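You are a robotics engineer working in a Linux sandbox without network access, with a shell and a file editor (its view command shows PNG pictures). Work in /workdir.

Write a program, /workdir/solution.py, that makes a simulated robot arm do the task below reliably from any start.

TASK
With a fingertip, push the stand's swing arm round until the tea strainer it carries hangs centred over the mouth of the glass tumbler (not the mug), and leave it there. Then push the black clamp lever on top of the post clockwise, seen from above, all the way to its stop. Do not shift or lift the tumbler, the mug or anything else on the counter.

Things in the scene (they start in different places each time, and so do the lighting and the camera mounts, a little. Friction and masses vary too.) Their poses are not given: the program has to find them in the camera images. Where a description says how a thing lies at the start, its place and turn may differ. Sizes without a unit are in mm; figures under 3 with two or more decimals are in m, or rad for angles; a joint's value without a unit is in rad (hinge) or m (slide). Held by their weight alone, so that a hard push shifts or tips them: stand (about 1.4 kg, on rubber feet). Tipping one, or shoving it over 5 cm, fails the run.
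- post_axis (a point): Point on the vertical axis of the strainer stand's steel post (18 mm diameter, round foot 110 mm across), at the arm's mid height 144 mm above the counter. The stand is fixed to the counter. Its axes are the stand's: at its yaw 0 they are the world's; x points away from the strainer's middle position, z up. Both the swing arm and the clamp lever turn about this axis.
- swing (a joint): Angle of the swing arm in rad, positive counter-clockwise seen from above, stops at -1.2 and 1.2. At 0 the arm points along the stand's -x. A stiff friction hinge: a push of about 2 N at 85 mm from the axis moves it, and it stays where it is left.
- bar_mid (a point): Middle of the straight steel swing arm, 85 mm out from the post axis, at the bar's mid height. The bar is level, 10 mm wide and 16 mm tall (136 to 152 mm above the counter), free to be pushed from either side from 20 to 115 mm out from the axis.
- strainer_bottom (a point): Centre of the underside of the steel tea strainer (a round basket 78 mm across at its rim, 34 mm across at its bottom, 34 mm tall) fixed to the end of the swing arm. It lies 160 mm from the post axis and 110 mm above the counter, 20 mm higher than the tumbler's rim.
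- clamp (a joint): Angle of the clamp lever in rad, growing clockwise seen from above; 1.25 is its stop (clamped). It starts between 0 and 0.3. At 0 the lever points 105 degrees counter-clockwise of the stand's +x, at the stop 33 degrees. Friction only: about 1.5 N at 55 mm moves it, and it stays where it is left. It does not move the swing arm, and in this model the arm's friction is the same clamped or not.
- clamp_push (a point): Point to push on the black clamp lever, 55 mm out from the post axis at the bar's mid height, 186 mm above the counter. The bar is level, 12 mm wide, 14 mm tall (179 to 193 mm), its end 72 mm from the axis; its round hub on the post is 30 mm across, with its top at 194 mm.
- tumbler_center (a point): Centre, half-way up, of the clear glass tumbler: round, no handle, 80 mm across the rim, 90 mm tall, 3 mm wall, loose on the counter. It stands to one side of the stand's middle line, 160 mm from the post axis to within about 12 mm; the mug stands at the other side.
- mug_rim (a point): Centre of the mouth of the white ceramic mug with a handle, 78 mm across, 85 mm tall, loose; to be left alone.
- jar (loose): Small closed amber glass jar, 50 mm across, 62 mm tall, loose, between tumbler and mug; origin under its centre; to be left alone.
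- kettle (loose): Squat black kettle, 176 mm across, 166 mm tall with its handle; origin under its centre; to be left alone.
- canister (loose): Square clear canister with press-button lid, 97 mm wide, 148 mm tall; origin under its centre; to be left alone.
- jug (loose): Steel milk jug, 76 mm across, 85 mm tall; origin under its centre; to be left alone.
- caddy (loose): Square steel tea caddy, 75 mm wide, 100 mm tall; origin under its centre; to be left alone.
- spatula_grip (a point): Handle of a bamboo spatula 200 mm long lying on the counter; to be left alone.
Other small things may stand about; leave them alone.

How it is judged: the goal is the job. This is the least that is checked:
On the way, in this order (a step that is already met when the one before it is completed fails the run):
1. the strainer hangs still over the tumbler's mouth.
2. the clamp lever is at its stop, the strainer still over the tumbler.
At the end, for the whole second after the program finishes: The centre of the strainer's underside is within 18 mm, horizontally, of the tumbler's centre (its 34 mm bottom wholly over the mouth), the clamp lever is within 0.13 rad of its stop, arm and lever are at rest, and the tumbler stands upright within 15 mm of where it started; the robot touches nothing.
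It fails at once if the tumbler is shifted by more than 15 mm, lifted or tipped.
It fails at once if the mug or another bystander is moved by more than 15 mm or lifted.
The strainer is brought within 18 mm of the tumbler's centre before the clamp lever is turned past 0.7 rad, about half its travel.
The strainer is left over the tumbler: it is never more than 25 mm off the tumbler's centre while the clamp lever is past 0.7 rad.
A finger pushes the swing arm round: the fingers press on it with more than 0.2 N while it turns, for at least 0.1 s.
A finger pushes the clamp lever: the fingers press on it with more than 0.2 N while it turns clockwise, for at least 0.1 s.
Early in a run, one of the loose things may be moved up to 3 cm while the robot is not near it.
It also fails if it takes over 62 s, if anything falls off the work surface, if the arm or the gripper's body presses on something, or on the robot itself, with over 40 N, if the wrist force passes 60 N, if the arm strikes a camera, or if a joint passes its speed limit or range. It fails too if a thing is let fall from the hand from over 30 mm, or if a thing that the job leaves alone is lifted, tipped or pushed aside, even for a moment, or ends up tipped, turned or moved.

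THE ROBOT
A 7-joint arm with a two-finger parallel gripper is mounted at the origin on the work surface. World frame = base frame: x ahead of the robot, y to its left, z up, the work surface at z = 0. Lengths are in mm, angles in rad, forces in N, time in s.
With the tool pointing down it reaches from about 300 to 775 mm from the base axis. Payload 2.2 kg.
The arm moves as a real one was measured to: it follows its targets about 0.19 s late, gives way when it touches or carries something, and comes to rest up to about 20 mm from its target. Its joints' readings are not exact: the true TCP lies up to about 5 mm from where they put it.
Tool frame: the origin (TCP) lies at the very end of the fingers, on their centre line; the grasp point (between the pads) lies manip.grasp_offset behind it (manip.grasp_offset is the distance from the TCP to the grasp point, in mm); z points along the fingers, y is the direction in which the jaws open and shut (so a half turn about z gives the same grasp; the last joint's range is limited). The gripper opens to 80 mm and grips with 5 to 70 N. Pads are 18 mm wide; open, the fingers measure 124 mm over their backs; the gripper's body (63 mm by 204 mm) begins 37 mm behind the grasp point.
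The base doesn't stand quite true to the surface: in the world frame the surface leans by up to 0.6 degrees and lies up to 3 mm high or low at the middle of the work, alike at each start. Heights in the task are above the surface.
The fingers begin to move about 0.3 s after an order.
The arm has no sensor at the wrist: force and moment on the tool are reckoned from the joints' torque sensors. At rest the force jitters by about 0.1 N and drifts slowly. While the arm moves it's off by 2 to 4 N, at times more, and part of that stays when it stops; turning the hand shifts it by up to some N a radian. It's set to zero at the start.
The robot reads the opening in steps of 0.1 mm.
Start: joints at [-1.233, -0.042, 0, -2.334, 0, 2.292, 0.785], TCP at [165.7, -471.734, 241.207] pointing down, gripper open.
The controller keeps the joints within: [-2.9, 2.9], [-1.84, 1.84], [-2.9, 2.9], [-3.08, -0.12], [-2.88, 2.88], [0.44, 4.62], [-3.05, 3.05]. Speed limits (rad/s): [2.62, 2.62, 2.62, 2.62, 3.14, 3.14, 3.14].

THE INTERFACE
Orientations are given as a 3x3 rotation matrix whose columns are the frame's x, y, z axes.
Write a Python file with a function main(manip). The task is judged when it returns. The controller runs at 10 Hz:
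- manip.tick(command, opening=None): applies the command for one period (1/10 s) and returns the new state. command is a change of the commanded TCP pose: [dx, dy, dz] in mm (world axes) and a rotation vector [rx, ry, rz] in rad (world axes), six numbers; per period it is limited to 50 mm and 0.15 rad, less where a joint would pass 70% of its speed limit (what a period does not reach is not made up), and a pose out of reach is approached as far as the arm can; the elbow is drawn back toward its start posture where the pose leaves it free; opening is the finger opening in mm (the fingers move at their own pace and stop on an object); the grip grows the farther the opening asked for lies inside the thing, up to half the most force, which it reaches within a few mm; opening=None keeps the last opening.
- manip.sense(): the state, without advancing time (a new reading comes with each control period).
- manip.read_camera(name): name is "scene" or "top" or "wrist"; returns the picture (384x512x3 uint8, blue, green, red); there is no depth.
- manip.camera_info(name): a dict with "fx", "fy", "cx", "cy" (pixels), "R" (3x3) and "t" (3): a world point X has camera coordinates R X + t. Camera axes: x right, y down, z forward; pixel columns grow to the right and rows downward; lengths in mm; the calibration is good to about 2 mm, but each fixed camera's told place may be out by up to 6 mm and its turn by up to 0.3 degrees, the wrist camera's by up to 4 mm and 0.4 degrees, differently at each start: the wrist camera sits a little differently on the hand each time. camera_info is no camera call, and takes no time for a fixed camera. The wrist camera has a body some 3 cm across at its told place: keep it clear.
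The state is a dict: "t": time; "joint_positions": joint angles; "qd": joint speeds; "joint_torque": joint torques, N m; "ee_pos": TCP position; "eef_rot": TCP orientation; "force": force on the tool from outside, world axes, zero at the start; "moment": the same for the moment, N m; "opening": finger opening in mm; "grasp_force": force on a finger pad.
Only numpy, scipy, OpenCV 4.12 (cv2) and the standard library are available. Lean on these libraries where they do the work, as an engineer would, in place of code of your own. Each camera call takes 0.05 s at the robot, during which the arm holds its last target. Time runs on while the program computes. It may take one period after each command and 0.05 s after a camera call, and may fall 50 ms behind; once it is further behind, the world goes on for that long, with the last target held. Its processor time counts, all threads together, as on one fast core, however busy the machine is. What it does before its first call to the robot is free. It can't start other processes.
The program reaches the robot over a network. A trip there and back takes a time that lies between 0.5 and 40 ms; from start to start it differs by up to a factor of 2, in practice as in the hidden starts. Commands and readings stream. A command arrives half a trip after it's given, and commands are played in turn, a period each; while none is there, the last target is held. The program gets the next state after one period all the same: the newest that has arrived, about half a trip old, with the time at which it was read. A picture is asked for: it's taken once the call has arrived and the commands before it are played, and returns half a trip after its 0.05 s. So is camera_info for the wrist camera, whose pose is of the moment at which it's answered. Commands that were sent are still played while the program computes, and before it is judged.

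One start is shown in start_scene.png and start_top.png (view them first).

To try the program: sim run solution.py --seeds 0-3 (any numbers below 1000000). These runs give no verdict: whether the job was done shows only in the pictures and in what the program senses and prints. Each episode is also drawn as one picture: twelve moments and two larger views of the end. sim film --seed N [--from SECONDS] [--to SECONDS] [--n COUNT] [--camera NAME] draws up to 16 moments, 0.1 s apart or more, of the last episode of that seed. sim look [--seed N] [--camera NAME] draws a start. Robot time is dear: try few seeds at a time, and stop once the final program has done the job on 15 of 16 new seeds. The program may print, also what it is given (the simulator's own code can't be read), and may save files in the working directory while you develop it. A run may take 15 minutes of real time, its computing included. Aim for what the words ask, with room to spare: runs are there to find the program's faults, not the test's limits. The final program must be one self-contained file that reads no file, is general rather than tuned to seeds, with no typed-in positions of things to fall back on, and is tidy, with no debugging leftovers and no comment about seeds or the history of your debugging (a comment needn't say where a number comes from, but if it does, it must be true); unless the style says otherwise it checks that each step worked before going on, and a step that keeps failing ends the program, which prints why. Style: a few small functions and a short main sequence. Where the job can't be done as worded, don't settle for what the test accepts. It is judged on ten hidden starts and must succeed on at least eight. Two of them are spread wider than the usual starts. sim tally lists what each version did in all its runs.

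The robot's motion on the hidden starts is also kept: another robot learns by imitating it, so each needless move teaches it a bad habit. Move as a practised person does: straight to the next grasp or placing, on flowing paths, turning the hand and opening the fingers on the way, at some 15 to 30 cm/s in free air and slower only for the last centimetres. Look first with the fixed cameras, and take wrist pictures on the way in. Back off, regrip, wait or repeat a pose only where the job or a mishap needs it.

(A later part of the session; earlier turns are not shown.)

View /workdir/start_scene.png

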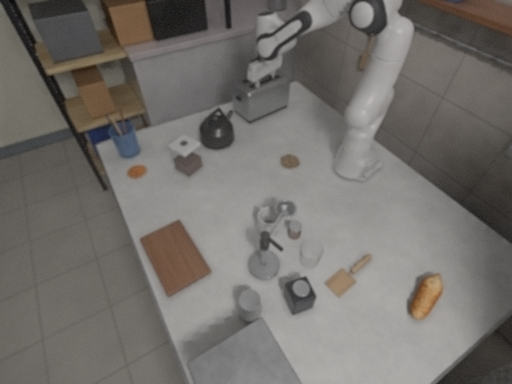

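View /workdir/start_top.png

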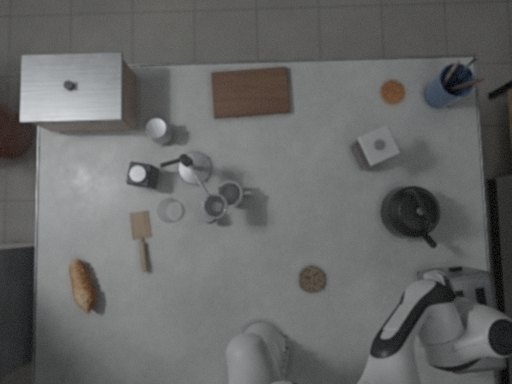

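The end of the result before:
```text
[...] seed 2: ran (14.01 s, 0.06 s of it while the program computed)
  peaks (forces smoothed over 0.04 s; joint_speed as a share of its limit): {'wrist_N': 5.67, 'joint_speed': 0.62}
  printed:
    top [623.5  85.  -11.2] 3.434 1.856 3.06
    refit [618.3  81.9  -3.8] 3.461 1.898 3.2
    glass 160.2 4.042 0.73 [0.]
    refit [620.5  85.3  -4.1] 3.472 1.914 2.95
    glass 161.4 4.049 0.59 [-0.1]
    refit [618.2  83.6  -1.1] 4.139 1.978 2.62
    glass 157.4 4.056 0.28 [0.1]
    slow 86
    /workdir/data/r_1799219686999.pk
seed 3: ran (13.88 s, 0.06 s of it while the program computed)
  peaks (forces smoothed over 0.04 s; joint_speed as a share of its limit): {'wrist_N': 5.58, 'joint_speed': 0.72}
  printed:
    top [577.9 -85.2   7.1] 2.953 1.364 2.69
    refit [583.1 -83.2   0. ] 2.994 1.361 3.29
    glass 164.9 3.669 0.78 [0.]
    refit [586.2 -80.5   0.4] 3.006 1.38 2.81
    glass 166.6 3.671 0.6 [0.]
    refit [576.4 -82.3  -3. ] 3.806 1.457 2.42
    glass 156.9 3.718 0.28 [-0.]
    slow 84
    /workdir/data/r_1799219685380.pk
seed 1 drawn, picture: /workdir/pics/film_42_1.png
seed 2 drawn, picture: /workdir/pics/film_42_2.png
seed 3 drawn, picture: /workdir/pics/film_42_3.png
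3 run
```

```bash
cd /workdir; cat > t4.py <<'E'
import pickle,glob,sys,numpy as np,cv2
import matplotlib
E
python3 -c "import matplotlib" ; cat > t4.py <<'E'
import pickle,glob,sys,numpy as np,cv2
np.set_printoptions(precision=1,suppress=True,linewidth=170,legacy='1.25')
DBG=lambda *a:0
exec(open('vis.py').read())
R=[pickle.load(open(f,'rb')) for f in sorted(glob.glob('data/r_*'))[-3:]]
cv2.imwrite('z.png',np.vstack([np.hstack([r[2][k][0] for r in R]) for k in range(1,7)]))
for r in R:
    s,L,P,T=r;print('----',[p[3] for p in P])
    n=[t[1] for t in T if t[0]=='slow'][0]
    for k in range(28 if r is R[0] else n-12,len(L)):
        ref,cmd,st=L[k];a=ref[3]+np.pi/2+.1;d=unit(a-np.pi/2)
        print(k,round(st['t'],2),'trav %.2f'%(s['lever']-a),'meas %.3f'%(s['lever']-bearing(st['ee_pos']-s['post'])+.28),'err',st['ee_pos']-L[k-2][0][:3],'lag %.1f'%((cmd-st['ee_pos'])@d),'F %.1f'%(-st['force']@d),st['force'],st['moment']*10)
E
python3 t4.py
```

View /workdir/z.png

```text
---- [23, 30, 47, 55, 68, 109, 119]
28 3.12 trav -0.07 meas -1.006 err [-8.6 -3.5  5.4] lag 16.5 F 0.8 [-0.9 -1.7 -0.5] [ 0.5  5.8 -1.1]
29 3.23 trav -0.07 meas -0.944 err [-7.7 -2.6  4.9] lag 12.7 F 0.6 [-0.7 -2.1 -0.6] [ 0.5  5.7 -1.4]
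30 3.4 trav -0.07 meas -0.869 err [-4.4  1.6 -6.3] lag 9.5 F 2.3 [-2.4 -1.9 -2. ] [ 0.7  7.  -1.5]
31 3.5 trav -0.07 meas -0.842 err [-2.5  3.1 -6. ] lag 8.4 F 1.4 [-1.4 -2.  -0.7] [ 0.3  6.  -1.3]
32 3.6 trav -0.07 meas -0.830 err [-1.4  3.2 -0.9] lag 7.6 F 1.7 [-1.7 -0.7 -0.3] [ 0.9  5.9 -0.7]
33 3.7 trav -0.08 meas -0.836 err [-1.5  1.9  2.4] lag 7.6 F 2.8 [-2.9 -1.1 -1.2] [ 0.9  7.2 -1.2]
34 3.8 trav -0.08 meas -0.856 err [-1.8 -0.4  4.1] lag 7.7 F 2.0 [-2.   0.1 -0.8] [ 1.5  6.6 -0.4]
35 3.9 trav -0.08 meas -0.881 err [-2.2 -2.6  4.6] lag 7.0 F 2.0 [-2.   0.3 -0.8] [ 1.7  6.5 -0.2]
36 4.0 trav -0.08 meas -0.921 err [-2.2 -2.7  4.5] lag 7.0 F 0.8 [-0.8  1.2 -1.5] [2.2 6.2 0.7]
37 4.1 trav -0.14 meas -0.953 err [-0.   1.8 -0. ] lag 4.2 F 3.2 [-3.3  2.1  2.1] [3.8 6.4 0.5]
38 4.2 trav -0.20 meas -0.960 err [ 1.4  2.8 -1.6] lag 0.7 F 4.3 [-4.6  3.1  2.1] [4.6 9.3 0.4]
39 4.3 trav -0.26 meas -0.965 err [ 4.5  7.3 -1.3] lag -3.3 F 3.7 [-4.2  3.4  0.2] [5.5 9.6 0.8]
40 4.4 trav -0.33 meas -1.006 err [ 6.3  9.1 -0.9] lag -6.6 F 4.6 [-5.3  2.8  0.3] [ 5.2 10.7  0.7]
41 4.5 trav -0.39 meas -1.096 err [ 6.1  7.5 -0.6] lag -7.6 F 3.5 [-4.4  2.5  0.5] [4.4 9.3 0.8]
42 4.6 trav -0.45 meas -1.206 err [ 5.8  4.4 -0. ] lag -7.9 F 0.5 [-1.3  2.2 -0.7] [3.6 5.6 1.4]
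43 4.7 trav -0.51 meas -1.313 err [5.  1.8 0.3] lag -7.4 F -0.1 [-1.1  3.  -0.8] [3.4 4.4 1.9]
44 4.8 trav -0.58 meas -1.407 err [3.3 0.3 0.2] lag -6.1 F -0.5 [-1.3  3.8 -0. ] [3.7 4.5 2.6]
45 4.9 trav -0.63 meas -1.487 err [ 1.8 -0.5  0.2] lag -4.6 F -0.3 [-1.9  3.9 -0.2] [3.7 5.1 2.9]
46 5.0 trav -0.64 meas -1.554 err [ 0.6 -0.4  0.3] lag -1.9 F 0.5 [-2.4  3.2 -1.4] [3.1 6.1 2.6]
47 5.17 trav -0.67 meas -1.641 err [ 1.1 -2.3  0.1] lag -0.5 F 0.1 [-1.5  2.3 -0.6] [2.  5.8 2. ]
48 5.28 trav -0.70 meas -1.651 err [ 1.2 -2.2 -0.4] lag -1.1 F 0.7 [-2.8  2.9 -0.2] [1.7 7.6 2.4]
49 5.38 trav -0.72 meas -1.659 err [ 0.4 -0.4 -0.5] lag -1.5 F 0.3 [-2.1  2.6 -0.5] [1.4 6.9 2. ]
50 5.47 trav -0.74 meas -1.671 err [-0.4  1.  -0.6] lag -1.3 F -0.6 [-1.2  2.6 -1. ] [1.7 6.3 1.8]
51 5.58 trav -0.74 meas -1.691 err [-0.8  1.9 -0.7] lag -0.7 F -1.0 [-0.9  2.9 -0.7] [1.7 5.8 2. ]
52 5.67 trav -0.74 meas -1.711 err [-0.5  1.9 -0.6] lag -0.6 F -0.4 [-1.   2.  -0.7] [0.6 6.5 1.5]
53 5.78 trav -0.74 meas -1.720 err [-0.1  1.2 -0.6] lag -0.7 F 0.1 [-1.4  1.8 -0.4] [0.1 7.2 1.5]
54 5.88 trav -0.74 meas -1.724 err [-0.   0.8 -0.5] lag -0.6 F -0.9 [-0.6  2.4 -1. ] [1.  6.1 1.6]
55 6.05 trav -0.74 meas -1.730 err [-0.   0.3 -0.5] lag -0.1 F -1.7 [-0.1  3.  -1.6] [1.6 5.3 2. ]
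56 6.15 trav -0.73 meas -1.726 err [ 0.2  0.8 -0.3] lag 0.4 F -0.0 [-0.9  1.4 -1.5] [-1.6  6.7  1. ]
57 6.25 trav -0.71 meas -1.709 err [ 2.4  0.  -3.8] lag 1.6 F 1.0 [-0.6 -0.9 -2.8] [-3.5  6.7 -0.4]
58 6.35 trav -0.67 meas -1.685 err [ 4.8 -0.5 -7.1] lag 4.2 F 1.3 [-1.1 -0.7 -4.1] [-3.9  7.7 -0.1]
59 6.45 trav -0.60 meas -1.669 err [  6.6  -2.3 -10.4] lag 8.3 F 2.2 [-1.8 -1.3 -2.6] [-3.8  7.2 -0.2]
60 6.55 trav -0.52 meas -1.649 err [  6.5  -5.2 -11.8] lag 13.2 F 2.7 [-2.3 -1.4 -2.1] [-4.3  6.9  0.4]
61 6.65 trav -0.43 meas -1.567 err [  5.7  -5.1 -10.4] lag 15.7 F 2.3 [-2.1 -1.1 -0.9] [-3.   6.   0.1]
62 6.75 trav -0.33 meas -1.400 err [ 4.3 -1.9 -6.7] lag 16.4 F 2.0 [-1.8 -1.2 -1.3] [-2.2  5.7 -0.4]
63 6.85 trav -0.23 meas -1.192 err [ 1.4  0.8 -2.6] lag 17.9 F 3.6 [-3.5 -1.5 -2.4] [-1.4  6.9 -0.7]
64 6.95 trav -0.13 meas -1.002 err [-3.   1.1  0.5] lag 20.9 F 3.0 [-3.  -1.6 -2.4] [-0.7  6.  -1. ]
65 7.05 trav -0.03 meas -0.828 err [-7.3 -0.1  3.7] lag 23.2 F 2.5 [-2.7 -2.6 -1.7] [-1.1  5.1 -1.5]
66 7.15 trav 0.04 meas -0.622 err [-9.4 -0.7  7. ] lag 21.8 F 1.8 [-2.1 -2.1 -2.2] [-0.2  4.3 -1.5]
67 7.25 trav 0.08 meas -0.410 err [-9.5 -1.6  9.1] lag 17.9 F 0.8 [-1.1 -1.9 -0.9] [-0.   2.5 -1.4]
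68 7.42 trav 0.06 meas -0.148 err [-3.   0.6  4.6] lag 5.9 F 2.1 [-2.3 -1.  -1.6] [ 0.3  2.7 -1.3]
69 7.53 trav 0.04 meas -0.093 err [-3.2 -2.4 -0.4] lag 0.5 F 1.2 [-1.4 -0.8 -0.7] [ 0.2  1.5 -0.9]
70 7.62 trav 0.03 meas -0.128 err [-1.7 -3.8  0.1] lag -0.5 F 0.4 [-0.5 -1.  -0.6] [-0.3  0.6 -0.4]
71 7.72 trav 0.01 meas -0.164 err [-0.4 -4.7  0.8] lag -0.5 F 0.4 [-0.5 -1.   0.1] [-0.6  0.5 -0.4]
72 7.83 trav 0.00 meas -0.159 err [ 2.6 -4.1  2.7] lag 4.9 F 0.9 [-1.  -0.7  2. ] [-0.2  1.7  0. ]
73 7.92 trav 0.00 meas -0.168 err [ 3.8 -3.2  5.5] lag 12.0 F 2.1 [-2.2 -0.7  1.1] [ 0.2  3.4 -0.2]
74 8.03 trav 0.00 meas -0.159 err [-1.3 -2.   4.9] lag 11.1 F 2.5 [-2.6 -0.4  1.6] [ 0.3  3.5 -0.2]
75 8.12 trav 0.07 meas -0.136 err [-6.9 -1.1  0.3] lag 13.5 F 3.1 [-3.3 -0.8  1.3] [ 0.2  3.9 -0.1]
76 8.22 trav 0.17 meas -0.099 err [-5.1 -1.6 -1.8] lag 16.5 F 3.6 [-3.7  0.2  0.4] [2.6 4.5 0.2]
77 8.32 trav 0.27 meas -0.028 err [-5.1 -2.  -2.2] lag 17.5 F 3.7 [-4.2 -0.3  0. ] [ 2.2  5.1 -0.4]
78 8.43 trav 0.37 meas 0.073 err [-5.1 -1.8 -2.1] lag 17.2 F 3.0 [-4.  -1.3 -0.9] [ 0.7  5.2 -0.8]
79 8.53 trav 0.46 meas 0.183 err [-4.6 -1.7 -2.1] lag 16.4 F 3.8 [-4.6 -0.1 -2. ] [ 1.6  6.1 -0.7]
80 8.62 trav 0.56 meas 0.301 err [-3.8 -1.7 -2.1] lag 15.1 F 3.5 [-4.   0.6 -1.7] [ 1.9  5.7 -0.4]
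81 8.72 trav 0.66 meas 0.422 err [-2.9 -2.1 -2.2] lag 13.4 F 3.6 [-4.3  0.8 -0.9] [ 1.5  5.9 -0.3]
82 8.82 trav 0.75 meas 0.542 err [-2.1 -2.3 -2.5] lag 11.6 F 3.4 [-4.2  0.9 -1.3] [ 2.2  5.7 -0.5]
83 8.93 trav 0.80 meas 0.649 err [-1.7 -1.9 -2.9] lag 8.7 F 3.4 [-4.4  0.9 -1.5] [ 2.3  6.1 -0.7]
84 9.03 trav 0.83 meas 0.732 err [-1.8 -0.9 -3.4] lag 6.1 F 3.0 [-3.7  1.1 -1.2] [ 2.3  5.9 -0.8]
85 9.12 trav 0.86 meas 0.789 err [-0.9 -0.3 -3.7] lag 4.9 F 2.8 [-3.8  0.8 -1.1] [ 2.2  5.4 -0.8]
86 9.22 trav 0.89 meas 0.827 err [-0.1  0.1 -3.9] lag 4.5 F 3.9 [-5.4  1.2 -0.2] [ 3.2  7.2 -0.8]
87 9.32 trav 0.92 meas 0.851 err [ 0.1  0.7 -3.8] lag 4.7 F 3.9 [-5.2  1.5 -1.2] [ 3.4  6.4 -0.8]
88 9.43 trav 0.95 meas 0.874 err [ 0.   1.3 -3.8] lag 5.0 F 3.5 [-4.9  1.3 -1.7] [ 3.7  6.1 -0.9]
89 9.53 trav 0.98 meas 0.899 err [ 0.2  1.9 -3.8] lag 5.2 F 3.5 [-4.4  1.6 -1.2] [ 3.9  5.4 -0.7]
90 9.62 trav 1.01 meas 0.927 err [ 0.4  2.2 -3.8] lag 5.2 F 3.2 [-3.8  1.8 -1.3] [ 4.1  4.7 -0.6]
91 9.72 trav 1.04 meas 0.957 err [ 0.8  2.5 -3.8] lag 5.1 F 2.9 [-3.2  1.7 -1.1] [ 4.2  3.9 -0.3]
92 9.82 trav 1.07 meas 0.987 err [ 1.2  2.8 -3.8] lag 5.0 F 2.9 [-2.9  1.9 -1.4] [ 4.6  3.5 -0.2]
93 9.93 trav 1.10 meas 1.017 err [ 1.6  3.  -3.8] lag 4.9 F 2.7 [-2.7  1.9 -1. ] [ 4.4  2.9 -0.4]
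94 10.03 trav 1.13 meas 1.046 err [ 1.9  3.2 -3.8] lag 4.9 F 3.2 [-2.3  2.7 -0.7] [ 4.8  2.6 -0.1]
95 10.12 trav 1.16 meas 1.077 err [ 2.3  3.3 -3.8] lag 4.7 F 3.2 [-2.   2.8 -1. ] [ 5.1  2.1 -0.3]
96 10.22 trav 1.19 meas 1.107 err [ 2.6  3.3 -3.8] lag 4.5 F 2.4 [-1.7  2.  -1.3] [ 4.7  1.6 -0.2]
97 10.32 trav 1.22 meas 1.139 err [ 3.   3.4 -3.7] lag 4.3 F 2.3 [-1.7  1.9 -1.8] [ 4.7  1.  -0.2]
98 10.43 trav 1.25 meas 1.170 err [ 3.4  3.4 -3.7] lag 4.1 F 2.6 [-2.1  2.2 -2.3] [ 5.2  0.9 -0.6]
99 10.53 trav 1.28 meas 1.201 err [ 3.8  3.4 -3.7] lag 3.9 F 2.7 [-2.   2.4 -1.8] [ 4.8  0.7 -0.5]
100 10.62 trav 1.31 meas 1.233 err [ 4.2  3.3 -3.7] lag 3.7 F 2.4 [-1.3  2.3 -2.1] [ 5.  -0.  -0.4]
101 10.72 trav 1.34 meas 1.265 err [ 4.5  3.2 -3.7] lag 3.5 F 2.1 [-0.7  2.  -2.6] [ 5.  -0.5 -0.4]
102 10.82 trav 1.37 meas 1.295 err [ 4.8  3.1 -3.6] lag 3.3 F 2.2 [-0.9  2.1 -2. ] [ 4.8 -0.7 -0.2]
103 10.93 trav 1.40 meas 1.325 err [ 5.   3.  -3.5] lag 3.1 F 2.3 [-0.6  2.3 -1.4] [ 4.5 -1.1 -0.2]
104 11.03 trav 1.43 meas 1.356 err [ 5.2  2.9 -3.4] lag 2.9 F 2.0 [ 0.2  2.  -2. ] [ 4.3 -1.7  0.1]
105 11.12 trav 1.43 meas 1.384 err [ 5.4  2.9 -3.4] lag 1.4 F 2.2 [ 0.6  2.2 -1.8] [ 4.5 -2.   0.1]
106 11.22 trav 1.43 meas 1.407 err [ 5.5  3.1 -3.4] lag 0.1 F 1.6 [ 0.3  1.6 -1.7] [ 4. -2.  0.]
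107 11.32 trav 1.43 meas 1.415 err [ 5.7  2.7 -3.4] lag -0.4 F 1.7 [ 0.1  1.7 -2.3] [ 4.6 -1.6 -0. ]
108 11.43 trav 1.43 meas 1.414 err [ 5.8  2.8 -3.4] lag -0.3 F 1.7 [-0.1  1.7 -2.3] [ 4.4 -1.6 -0.1]
109 11.6 trav 1.43 meas 1.414 err [ 5.8  2.8 -3.4] lag -10.4 F 1.6 [-0.2  1.6 -2.4] [ 4.4 -1.5 -0.1]
110 11.7 trav 1.43 meas 1.395 err [ 5.7  4.  -3.3] lag -16.7 F -1.3 [-1.2 -1.4 -2.7] [ 0.3  0.5 -0.4]
111 11.8 trav 1.43 meas 1.338 err [ 6.4 -2.2 -5.9] lag -16.3 F -2.7 [-1.  -2.7 -3.7] [-0.5  0.3  0. ]
112 11.9 trav 1.43 meas 1.260 err [  8.1  -3.7 -12.4] lag -12.3 F -1.7 [-0.2 -1.7 -5.1] [ 0.9 -0.5  0.1]
113 12.0 trav 1.43 meas 1.200 err [  9.5  -2.1 -14.7] lag -8.1 F -0.8 [ 0.1 -0.8 -4.6] [ 1.5 -0.7  0.1]
114 12.1 trav 1.43 meas 1.164 err [ 10.   -0.8 -13.3] lag -5.3 F -1.0 [ 0.1 -1.  -4.1] [ 1.4 -0.7  0.1]
115 12.2 trav 1.43 meas 1.147 err [  9.6  -0.6 -10.7] lag -4.3 F -0.4 [ 0.3 -0.4 -3.3] [ 1.7 -0.9  0.1]
116 12.3 trav 1.43 meas 1.139 err [ 8.3 -1.  -6.2] lag -4.6 F -1.2 [ 0.4 -1.2 -2.8] [ 1.1 -0.8  0.3]
117 12.4 trav 1.43 meas 1.131 err [ 6.7 -1.5 -2. ] lag -5.3 F -1.8 [ 0.  -1.8 -1.9] [ 0.1 -0.3  0.2]
118 12.5 trav 1.43 meas 1.127 err [ 5.8 -1.7  1.8] lag -5.5 F -1.3 [-0.3 -1.3 -2.9] [ 0.9 -0.3  0.2]
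---- [28, 35, 50, 58, 71, 111, 121]
74 7.97 trav 0.00 meas -0.254 err [ 0.7 -3.3  0.3] lag 7.7 F 0.4 [-0.5  0.1  1.1] [-1.2  0.  -0.3]
75 8.07 trav 0.00 meas -0.248 err [ 1.7 -2.4  1.5] lag 15.6 F -0.3 [-0.2  1.2  1.9] [-1.9 -0.4  0. ]
76 8.17 trav 0.00 meas -0.214 err [-0.9 -2.4  2.1] lag 15.5 F 1.1 [-1.2 -0.   1. ] [-1.5 -0.1 -0.7]
77 8.27 trav 0.07 meas -0.139 err [-5.  -3.  -0.9] lag 15.4 F 2.0 [-2.2  0.2  0.4] [-0.4 -1.  -1.7]
78 8.37 trav 0.17 meas -0.059 err [-2.5 -2.  -1.9] lag 16.2 F 2.0 [-2.1  0.4  0.2] [-0.3 -0.8 -1.2]
79 8.47 trav 0.27 meas 0.026 err [-0.8 -3.  -1.7] lag 16.0 F 2.0 [-2.1  0.3  0. ] [1.7 3.4 0.2]
80 8.57 trav 0.37 meas 0.122 err [-1.2 -3.  -1.6] lag 16.1 F 3.2 [-3.2 -1.6 -0.7] [-0.4  2.3 -1.1]
81 8.67 trav 0.46 meas 0.225 err [-1.2 -2.9 -1.5] lag 15.8 F 2.7 [-2.7 -1.2  0. ] [ 0.   2.9 -0.5]
82 8.77 trav 0.56 meas 0.336 err [-0.8 -2.5 -1.5] lag 15.0 F 2.9 [-3.1 -1.4 -1. ] [ 1.5  2.5 -0.7]
83 8.87 trav 0.66 meas 0.441 err [-0.7 -2.4 -1.4] lag 14.3 F 1.9 [-2.1 -0.5  0.6] [-0.3  3.3 -0.1]
84 8.97 trav 0.75 meas 0.545 err [-0.6 -2.3 -1.4] lag 13.4 F 1.6 [-1.7 -0.1 -1.2] [0.6 3.2 0.2]
85 9.07 trav 0.80 meas 0.646 err [-0.7 -2.2 -1.3] lag 10.6 F 2.7 [-2.8  0.2 -0.4] [-0.1  2.8 -1.1]
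86 9.17 trav 0.83 meas 0.738 err [-0.8 -2.2 -1.3] lag 7.5 F 1.9 [-2.9 -1.9  0.1] [-0.2  2.9 -0.6]
87 9.27 trav 0.86 meas 0.807 err [ 0.2 -2.3 -1.3] lag 5.4 F 1.8 [-2.7 -1.3 -0.6] [ 0.3  2.6 -0.2]
88 9.37 trav 0.89 meas 0.855 err [ 1.1 -2.1 -1.4] lag 4.4 F 2.5 [-3.1 -0.7  0.2] [-0.3  2.7 -0.8]
89 9.47 trav 0.92 meas 0.890 err [ 1.3 -1.9 -1.5] lag 4.1 F 2.3 [-3.3 -1.2  0.3] [ 0.1  2.7 -0.5]
90 9.57 trav 0.95 meas 0.920 err [ 1.4 -1.6 -1.5] lag 4.0 F 2.8 [-4.3 -1.6  0.6] [-0.   2.4 -0.9]
91 9.67 trav 0.98 meas 0.949 err [ 1.3 -1.5 -1.5] lag 4.0 F 2.5 [-3.6 -0.9  1.1] [-0.5  3.2 -0.7]
92 9.77 trav 1.01 meas 0.979 err [ 1.2 -1.5 -1.4] lag 3.8 F 2.7 [-3.6 -0.6  1. ] [-0.6  3.1 -0.9]
93 9.87 trav 1.04 meas 1.008 err [ 1.1 -1.5 -1.5] lag 3.7 F 2.7 [-3.6 -0.2  0.5] [-0.2  2.9 -0.9]
94 9.97 trav 1.07 meas 1.037 err [ 1.1 -1.4 -1.5] lag 3.6 F 2.4 [-3.6 -0.8 -0.3] [ 0.5  2.4 -0.7]
95 10.07 trav 1.10 meas 1.067 err [ 1.1 -1.3 -1.5] lag 3.5 F 2.4 [-3.4 -0.4 -0.3] [ 0.6  2.4 -0.7]
96 10.17 trav 1.13 meas 1.096 err [ 1.1 -1.1 -1.5] lag 3.4 F 1.9 [-3.  -0.6 -0.8] [ 1.   2.3 -0.2]
97 10.27 trav 1.16 meas 1.125 err [ 1.1 -1.  -1.5] lag 3.3 F 1.7 [-2.9 -0.7 -1.2] [ 1.2  1.9 -0.2]
98 10.37 trav 1.19 meas 1.142 err [ 0.6 -0.3 -1.4] lag 3.9 F 2.3 [-3.7 -0.5 -1. ] [2.  3.7 0.2]
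99 10.47 trav 1.22 meas 1.157 err [ 0.1  0.4 -1.4] lag 4.6 F 2.4 [-3.9 -0.4 -1.1] [2.8 3.3 0.2]
100 10.57 trav 1.25 meas 1.178 err [-0.1  1.  -1.4] lag 5.1 F 2.2 [-3.9 -0.5 -0.8] [3.2 2.9 0.3]
101 10.67 trav 1.28 meas 1.205 err [ 0.   1.5 -1.4] lag 5.2 F 2.3 [-2.8  0.7 -0.5] [3.2 3.1 0.3]
102 10.77 trav 1.31 meas 1.236 err [ 0.3  1.9 -1.3] lag 5.1 F 1.9 [-2.3  0.6 -0.6] [3.6 2.8 0.5]
103 10.87 trav 1.34 meas 1.265 err [ 0.6  2.3 -1.3] lag 5.1 F 1.9 [-2.7  0.4 -0.9] [3.9 2.  0.5]
104 10.97 trav 1.37 meas 1.296 err [ 1.   2.7 -1.3] lag 5.1 F 1.1 [-1.8  0.1 -0.9] [4.6 1.7 1.1]
105 11.07 trav 1.40 meas 1.326 err [ 1.3  3.  -1.3] lag 5.0 F 0.9 [-1.6  0.  -0.9] [4.7 1.2 1.4]
106 11.17 trav 1.43 meas 1.357 err [ 1.7  3.2 -1.3] lag 4.9 F 1.5 [-1.3  1.  -0.4] [4.4 1.4 0.9]
107 11.27 trav 1.43 meas 1.387 err [ 2.   3.4 -1.3] lag 3.4 F 1.7 [-1.3  1.2  0.2] [4.2 1.  0.5]
108 11.37 trav 1.43 meas 1.412 err [ 2.2  3.8 -1.3] lag 2.1 F 1.6 [-1.7  0.8  0.7] [4.  1.2 0.6]
109 11.47 trav 1.43 meas 1.418 err [ 2.5  3.7 -1.3] lag 1.8 F 1.8 [-2.6  0.6  1. ] [4.1 2.5 0.8]
110 11.57 trav 1.43 meas 1.418 err [ 2.5  3.7 -1.3] lag 1.8 F 1.7 [-2.3  0.6  0.5] [4.4 1.7 0.9]
111 11.73 trav 1.43 meas 1.418 err [ 2.5  3.7 -1.3] lag -8.3 F 1.5 [-2.1  0.6  0.6] [4.6 1.7 1. ]
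112 11.83 trav 1.43 meas 1.403 err [ 2.3  4.7 -1.3] lag -14.9 F -1.5 [-0.5 -2.1  0.5] [0.4 0.3 1.1]
113 11.93 trav 1.43 meas 1.365 err [ 7.3 -0.6 -3.8] lag -15.6 F -2.6 [ 0.2 -2.9 -0.4] [ 0.8 -0.2  1.7]
114 12.03 trav 1.43 meas 1.302 err [ 10.4  -1.9 -10. ] lag -12.8 F -3.3 [ 1.7 -2.8 -1.6] [ 1.6 -0.1  2.5]
115 12.13 trav 1.43 meas 1.246 err [ 11.2  -0.1 -11.9] lag -9.4 F -1.1 [ 0.7 -0.9 -3. ] [ 1.8 -1.5  1. ]
116 12.23 trav 1.43 meas 1.207 err [ 11.    1.2 -10. ] lag -6.9 F -1.2 [ 1.2 -0.6 -1.8] [ 1.5 -1.   0.9]
117 12.33 trav 1.43 meas 1.185 err [10.1  1.2 -7.6] lag -6.1 F -1.7 [ 1.5 -1.  -1. ] [ 1.5 -0.8  1.3]
118 12.43 trav 1.43 meas 1.166 err [ 8.6  0.7 -3.6] lag -6.3 F -1.5 [ 0.6 -1.3 -0.8] [ 1.4 -1.1  1.3]
119 12.53 trav 1.43 meas 1.149 err [ 7.2  0.4 -0.1] lag -6.7 F -1.5 [ 0.8 -1.3 -0.8] [ 1.  -0.7  1.3]
120 12.63 trav 1.43 meas 1.142 err [6.5 0.4 2.7] lag -6.4 F -1.6 [ 0.3 -1.7 -1.4] [ 1.2 -1.1  1.3]
---- [31, 39, 58, 66, 79, 120, 130]
83 8.88 trav 0.00 meas -0.244 err [ 1.7 -3.   0.3] lag 12.4 F -2.0 [0.2 5.4 2.5] [ 1.5 -2.2  4.4]
84 8.97 trav 0.00 meas -0.232 err [ 1.7 -1.9  1.4] lag 17.7 F -1.5 [-0.4  5.6  0.9] [ 1.5 -0.8  4.9]
85 9.07 trav 0.00 meas -0.182 err [-2.7 -2.7  0.6] lag 14.4 F -1.7 [0.3 4.3 0.3] [ 1.4 -0.6  3.7]
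86 9.18 trav 0.07 meas -0.101 err [-4.4 -3.1 -1.7] lag 14.0 F -1.4 [0.4 3.7 0.9] [ 1.2 -1.3  2.9]
87 9.28 trav 0.17 meas -0.032 err [-0.4 -2.2 -2.2] lag 15.1 F -0.3 [-0.6  4.8 -0.1] [1.5 0.1 4.3]
88 9.38 trav 0.27 meas 0.047 err [ 0.2 -2.9 -2.1] lag 15.4 F 1.8 [-2.1  4.1  0.2] [1.5 3.2 4. ]
89 9.47 trav 0.37 meas 0.140 err [-0.2 -3.1 -2. ] lag 15.3 F 1.0 [-0.9  2.9 -0.4] [-0.   2.9  3.2]
90 9.57 trav 0.46 meas 0.247 err [-0. -3. -2.] lag 14.5 F 1.2 [-0.7  3.8  0.7] [-0.1  2.4  3.9]
91 9.68 trav 0.56 meas 0.353 err [ 0.1 -3.  -1.9] lag 13.7 F 1.1 [-0.3  3.5  0.4] [-0.1  2.4  3.7]
92 9.78 trav 0.66 meas 0.454 err [-0.1 -3.  -1.9] lag 13.0 F 3.6 [-2.8  3.   1. ] [-0.5  2.7  2.5]
93 9.88 trav 0.75 meas 0.554 err [-0.2 -3.  -1.8] lag 11.9 F 3.7 [-3.   2.5 -0.5] [-0.3  3.9  1.7]
94 9.97 trav 0.80 meas 0.654 err [-0.4 -2.9 -1.7] lag 9.1 F 3.3 [-2.9  1.6 -1.3] [0.  4.6 0.9]
95 10.07 trav 0.83 meas 0.744 err [-0.7 -2.4 -1.6] lag 6.1 F 1.9 [-1.3  1.6 -0. ] [-0.1  3.4  1.4]
96 10.18 trav 0.86 meas 0.809 err [ 0.3 -1.4 -1.4] lag 4.6 F 1.0 [-0.3  1.5  0.5] [-0.3  2.6  1.9]
97 10.28 trav 0.89 meas 0.853 err [ 1.2 -0.6 -1.4] lag 4.0 F 1.1 [-0.6  1.1 -0.2] [0.2 2.9 1.4]
98 10.38 trav 0.92 meas 0.887 err [ 1.5 -0.1 -1.2] lag 3.7 F 1.2 [-0.6  1.4  0.1] [0.2 2.8 1.5]
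99 10.47 trav 0.95 meas 0.918 err [ 1.6 -0.1 -1.3] lag 3.5 F 1.5 [-0.3  2.1  0.5] [-0.   2.7  2.2]
100 10.57 trav 0.98 meas 0.948 err [ 1.6 -0.2 -1.2] lag 3.3 F 1.9 [-0.5  2.6  0.1] [0.6 2.8 2.2]
101 10.68 trav 1.01 meas 0.977 err [ 1.5 -0.2 -1.2] lag 3.1 F 1.8 [-0.5  2.3 -0.1] [0.6 2.8 2. ]
102 10.78 trav 1.04 meas 1.006 err [ 1.5 -0.2 -1.2] lag 3.0 F 1.7 [-0.6  1.9  0.3] [0.3 2.7 1.7]
103 10.88 trav 1.07 meas 1.035 err [ 1.5 -0.  -1.1] lag 2.9 F 1.4 [0.4 2.5 0.3] [0.5 2.5 2.8]
104 10.97 trav 1.10 meas 1.063 err [ 1.5  0.1 -1.1] lag 2.8 F 1.8 [-0.   2.6  0.1] [1.  2.6 2.4]
105 11.07 trav 1.13 meas 1.092 err [ 1.5  0.2 -1. ] lag 2.7 F 2.0 [ 0.2  3.  -0.2] [1.4 2.7 2.6]
106 11.18 trav 1.16 meas 1.120 err [ 1.5  0.4 -1.1] lag 2.6 F 1.9 [-0.1  2.5 -0.1] [1.1 2.7 1.9]
107 11.28 trav 1.19 meas 1.149 err [ 1.5  0.4 -1.1] lag 2.5 F 1.8 [-0.9  1.6 -0.6] [1.3 3.  1.3]
108 11.38 trav 1.22 meas 1.177 err [ 1.5  0.5 -1. ] lag 2.4 F 1.6 [-0.1  2.  -0.4] [1.4 2.8 1.9]
109 11.47 trav 1.25 meas 1.205 err [ 1.5  0.6 -1. ] lag 2.3 F 1.1 [-0.2  1.3 -0. ] [1.  2.7 1.7]
110 11.57 trav 1.28 meas 1.227 err [ 1.2  1.  -1. ] lag 2.6 F 2.1 [-0.5  2.3 -0.4] [2.9 3.6 1.6]
111 11.68 trav 1.31 meas 1.237 err [ 0.7  2.1 -1. ] lag 3.6 F 2.3 [-1.4  1.7 -0.5] [3.  4.4 1.2]
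112 11.78 trav 1.34 meas 1.253 err [ 0.4  2.9 -0.9] lag 4.3 F 2.8 [-1.7  2.2 -1.3] [3.8 4.  0.8]
113 11.88 trav 1.37 meas 1.276 err [ 0.5  3.5 -0.9] lag 4.6 F 2.1 [-1.6  1.5 -0.9] [3.8 3.5 0.5]
114 11.97 trav 1.40 meas 1.305 err [ 0.8  3.9 -0.9] lag 4.6 F 2.1 [-1.1  1.8 -0.5] [3.9 2.8 0.6]
115 12.07 trav 1.43 meas 1.336 err [ 1.2  4.2 -0.9] lag 4.5 F 1.9 [-0.8  1.7 -0.2] [3.8 2.1 0.7]
116 12.18 trav 1.43 meas 1.367 err [ 1.7  4.4 -0.9] lag 2.9 F 2.1 [-0.5  2.1 -0.7] [4.5 1.6 0.7]
117 12.28 trav 1.43 meas 1.392 err [ 1.9  4.9 -0.9] lag 1.7 F 2.6 [-1.2  2.3  0.3] [3.8 2.  0.2]
118 12.38 trav 1.43 meas 1.396 err [ 2.2  4.8 -0.9] lag 1.5 F 2.7 [-1.8  2.1  0.5] [3.3 2.8 0.1]
119 12.47 trav 1.43 meas 1.396 err [ 2.1  4.8 -0.9] lag 1.5 F 2.7 [-1.5  2.2  0.6] [3.5 2.5 0.1]
120 12.65 trav 1.43 meas 1.396 err [ 2.2  4.8 -0.9] lag -8.6 F 2.7 [-1.5  2.3  0.7] [3.1 2.2 0.1]
121 12.75 trav 1.43 meas 1.383 err [ 2.   5.8 -0.7] lag -15.1 F -0.1 [-0.5 -0.3  0.3] [-0.7  0.1 -0.3]
122 12.85 trav 1.43 meas 1.341 err [ 6.7  0.5 -2.6] lag -15.3 F -1.2 [ 1.  -0.8 -0.8] [-0.1 -0.6  0.7]
123 12.95 trav 1.43 meas 1.276 err [ 9.7 -0.4 -8.5] lag -12.0 F -0.7 [ 1.1 -0.2 -1.7] [ 1.1 -0.4  1. ]
124 13.05 trav 1.43 meas 1.219 err [ 10.6   1.6 -10.6] lag -8.1 F -0.2 [ 1.1  0.3 -1.1] [ 1.2 -0.4  1. ]
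125 13.15 trav 1.43 meas 1.182 err [10.4  2.9 -9.1] lag -5.4 F -0.0 [ 0.6  0.3 -0.9] [ 1.2 -0.2  0.6]
126 13.25 trav 1.43 meas 1.163 err [ 9.7  2.8 -7. ] lag -4.5 F 1.2 [ 1.3  2.1 -0.1] [ 1.4 -0.4  1.2]
127 13.35 trav 1.43 meas 1.149 err [ 8.5  2.3 -3.3] lag -4.5 F 0.6 [1.5 1.5 0.4] [ 1.1 -0.5  1.3]
128 13.45 trav 1.43 meas 1.136 err [ 7.3  2.  -0. ] lag -4.7 F 0.6 [1.4 1.4 0.7] [ 0.7 -0.5  1.5]
129 13.55 trav 1.43 meas 1.131 err [6.8 1.9 2.7] lag -4.5 F 0.7 [1.9 1.8 0.2] [ 0.8 -0.5  1.8]
Traceback (most recent call last):
  File "<string>", line 1, in <module>
    import matplotlib
ModuleNotFoundError: No module named 'matplotlib'
```

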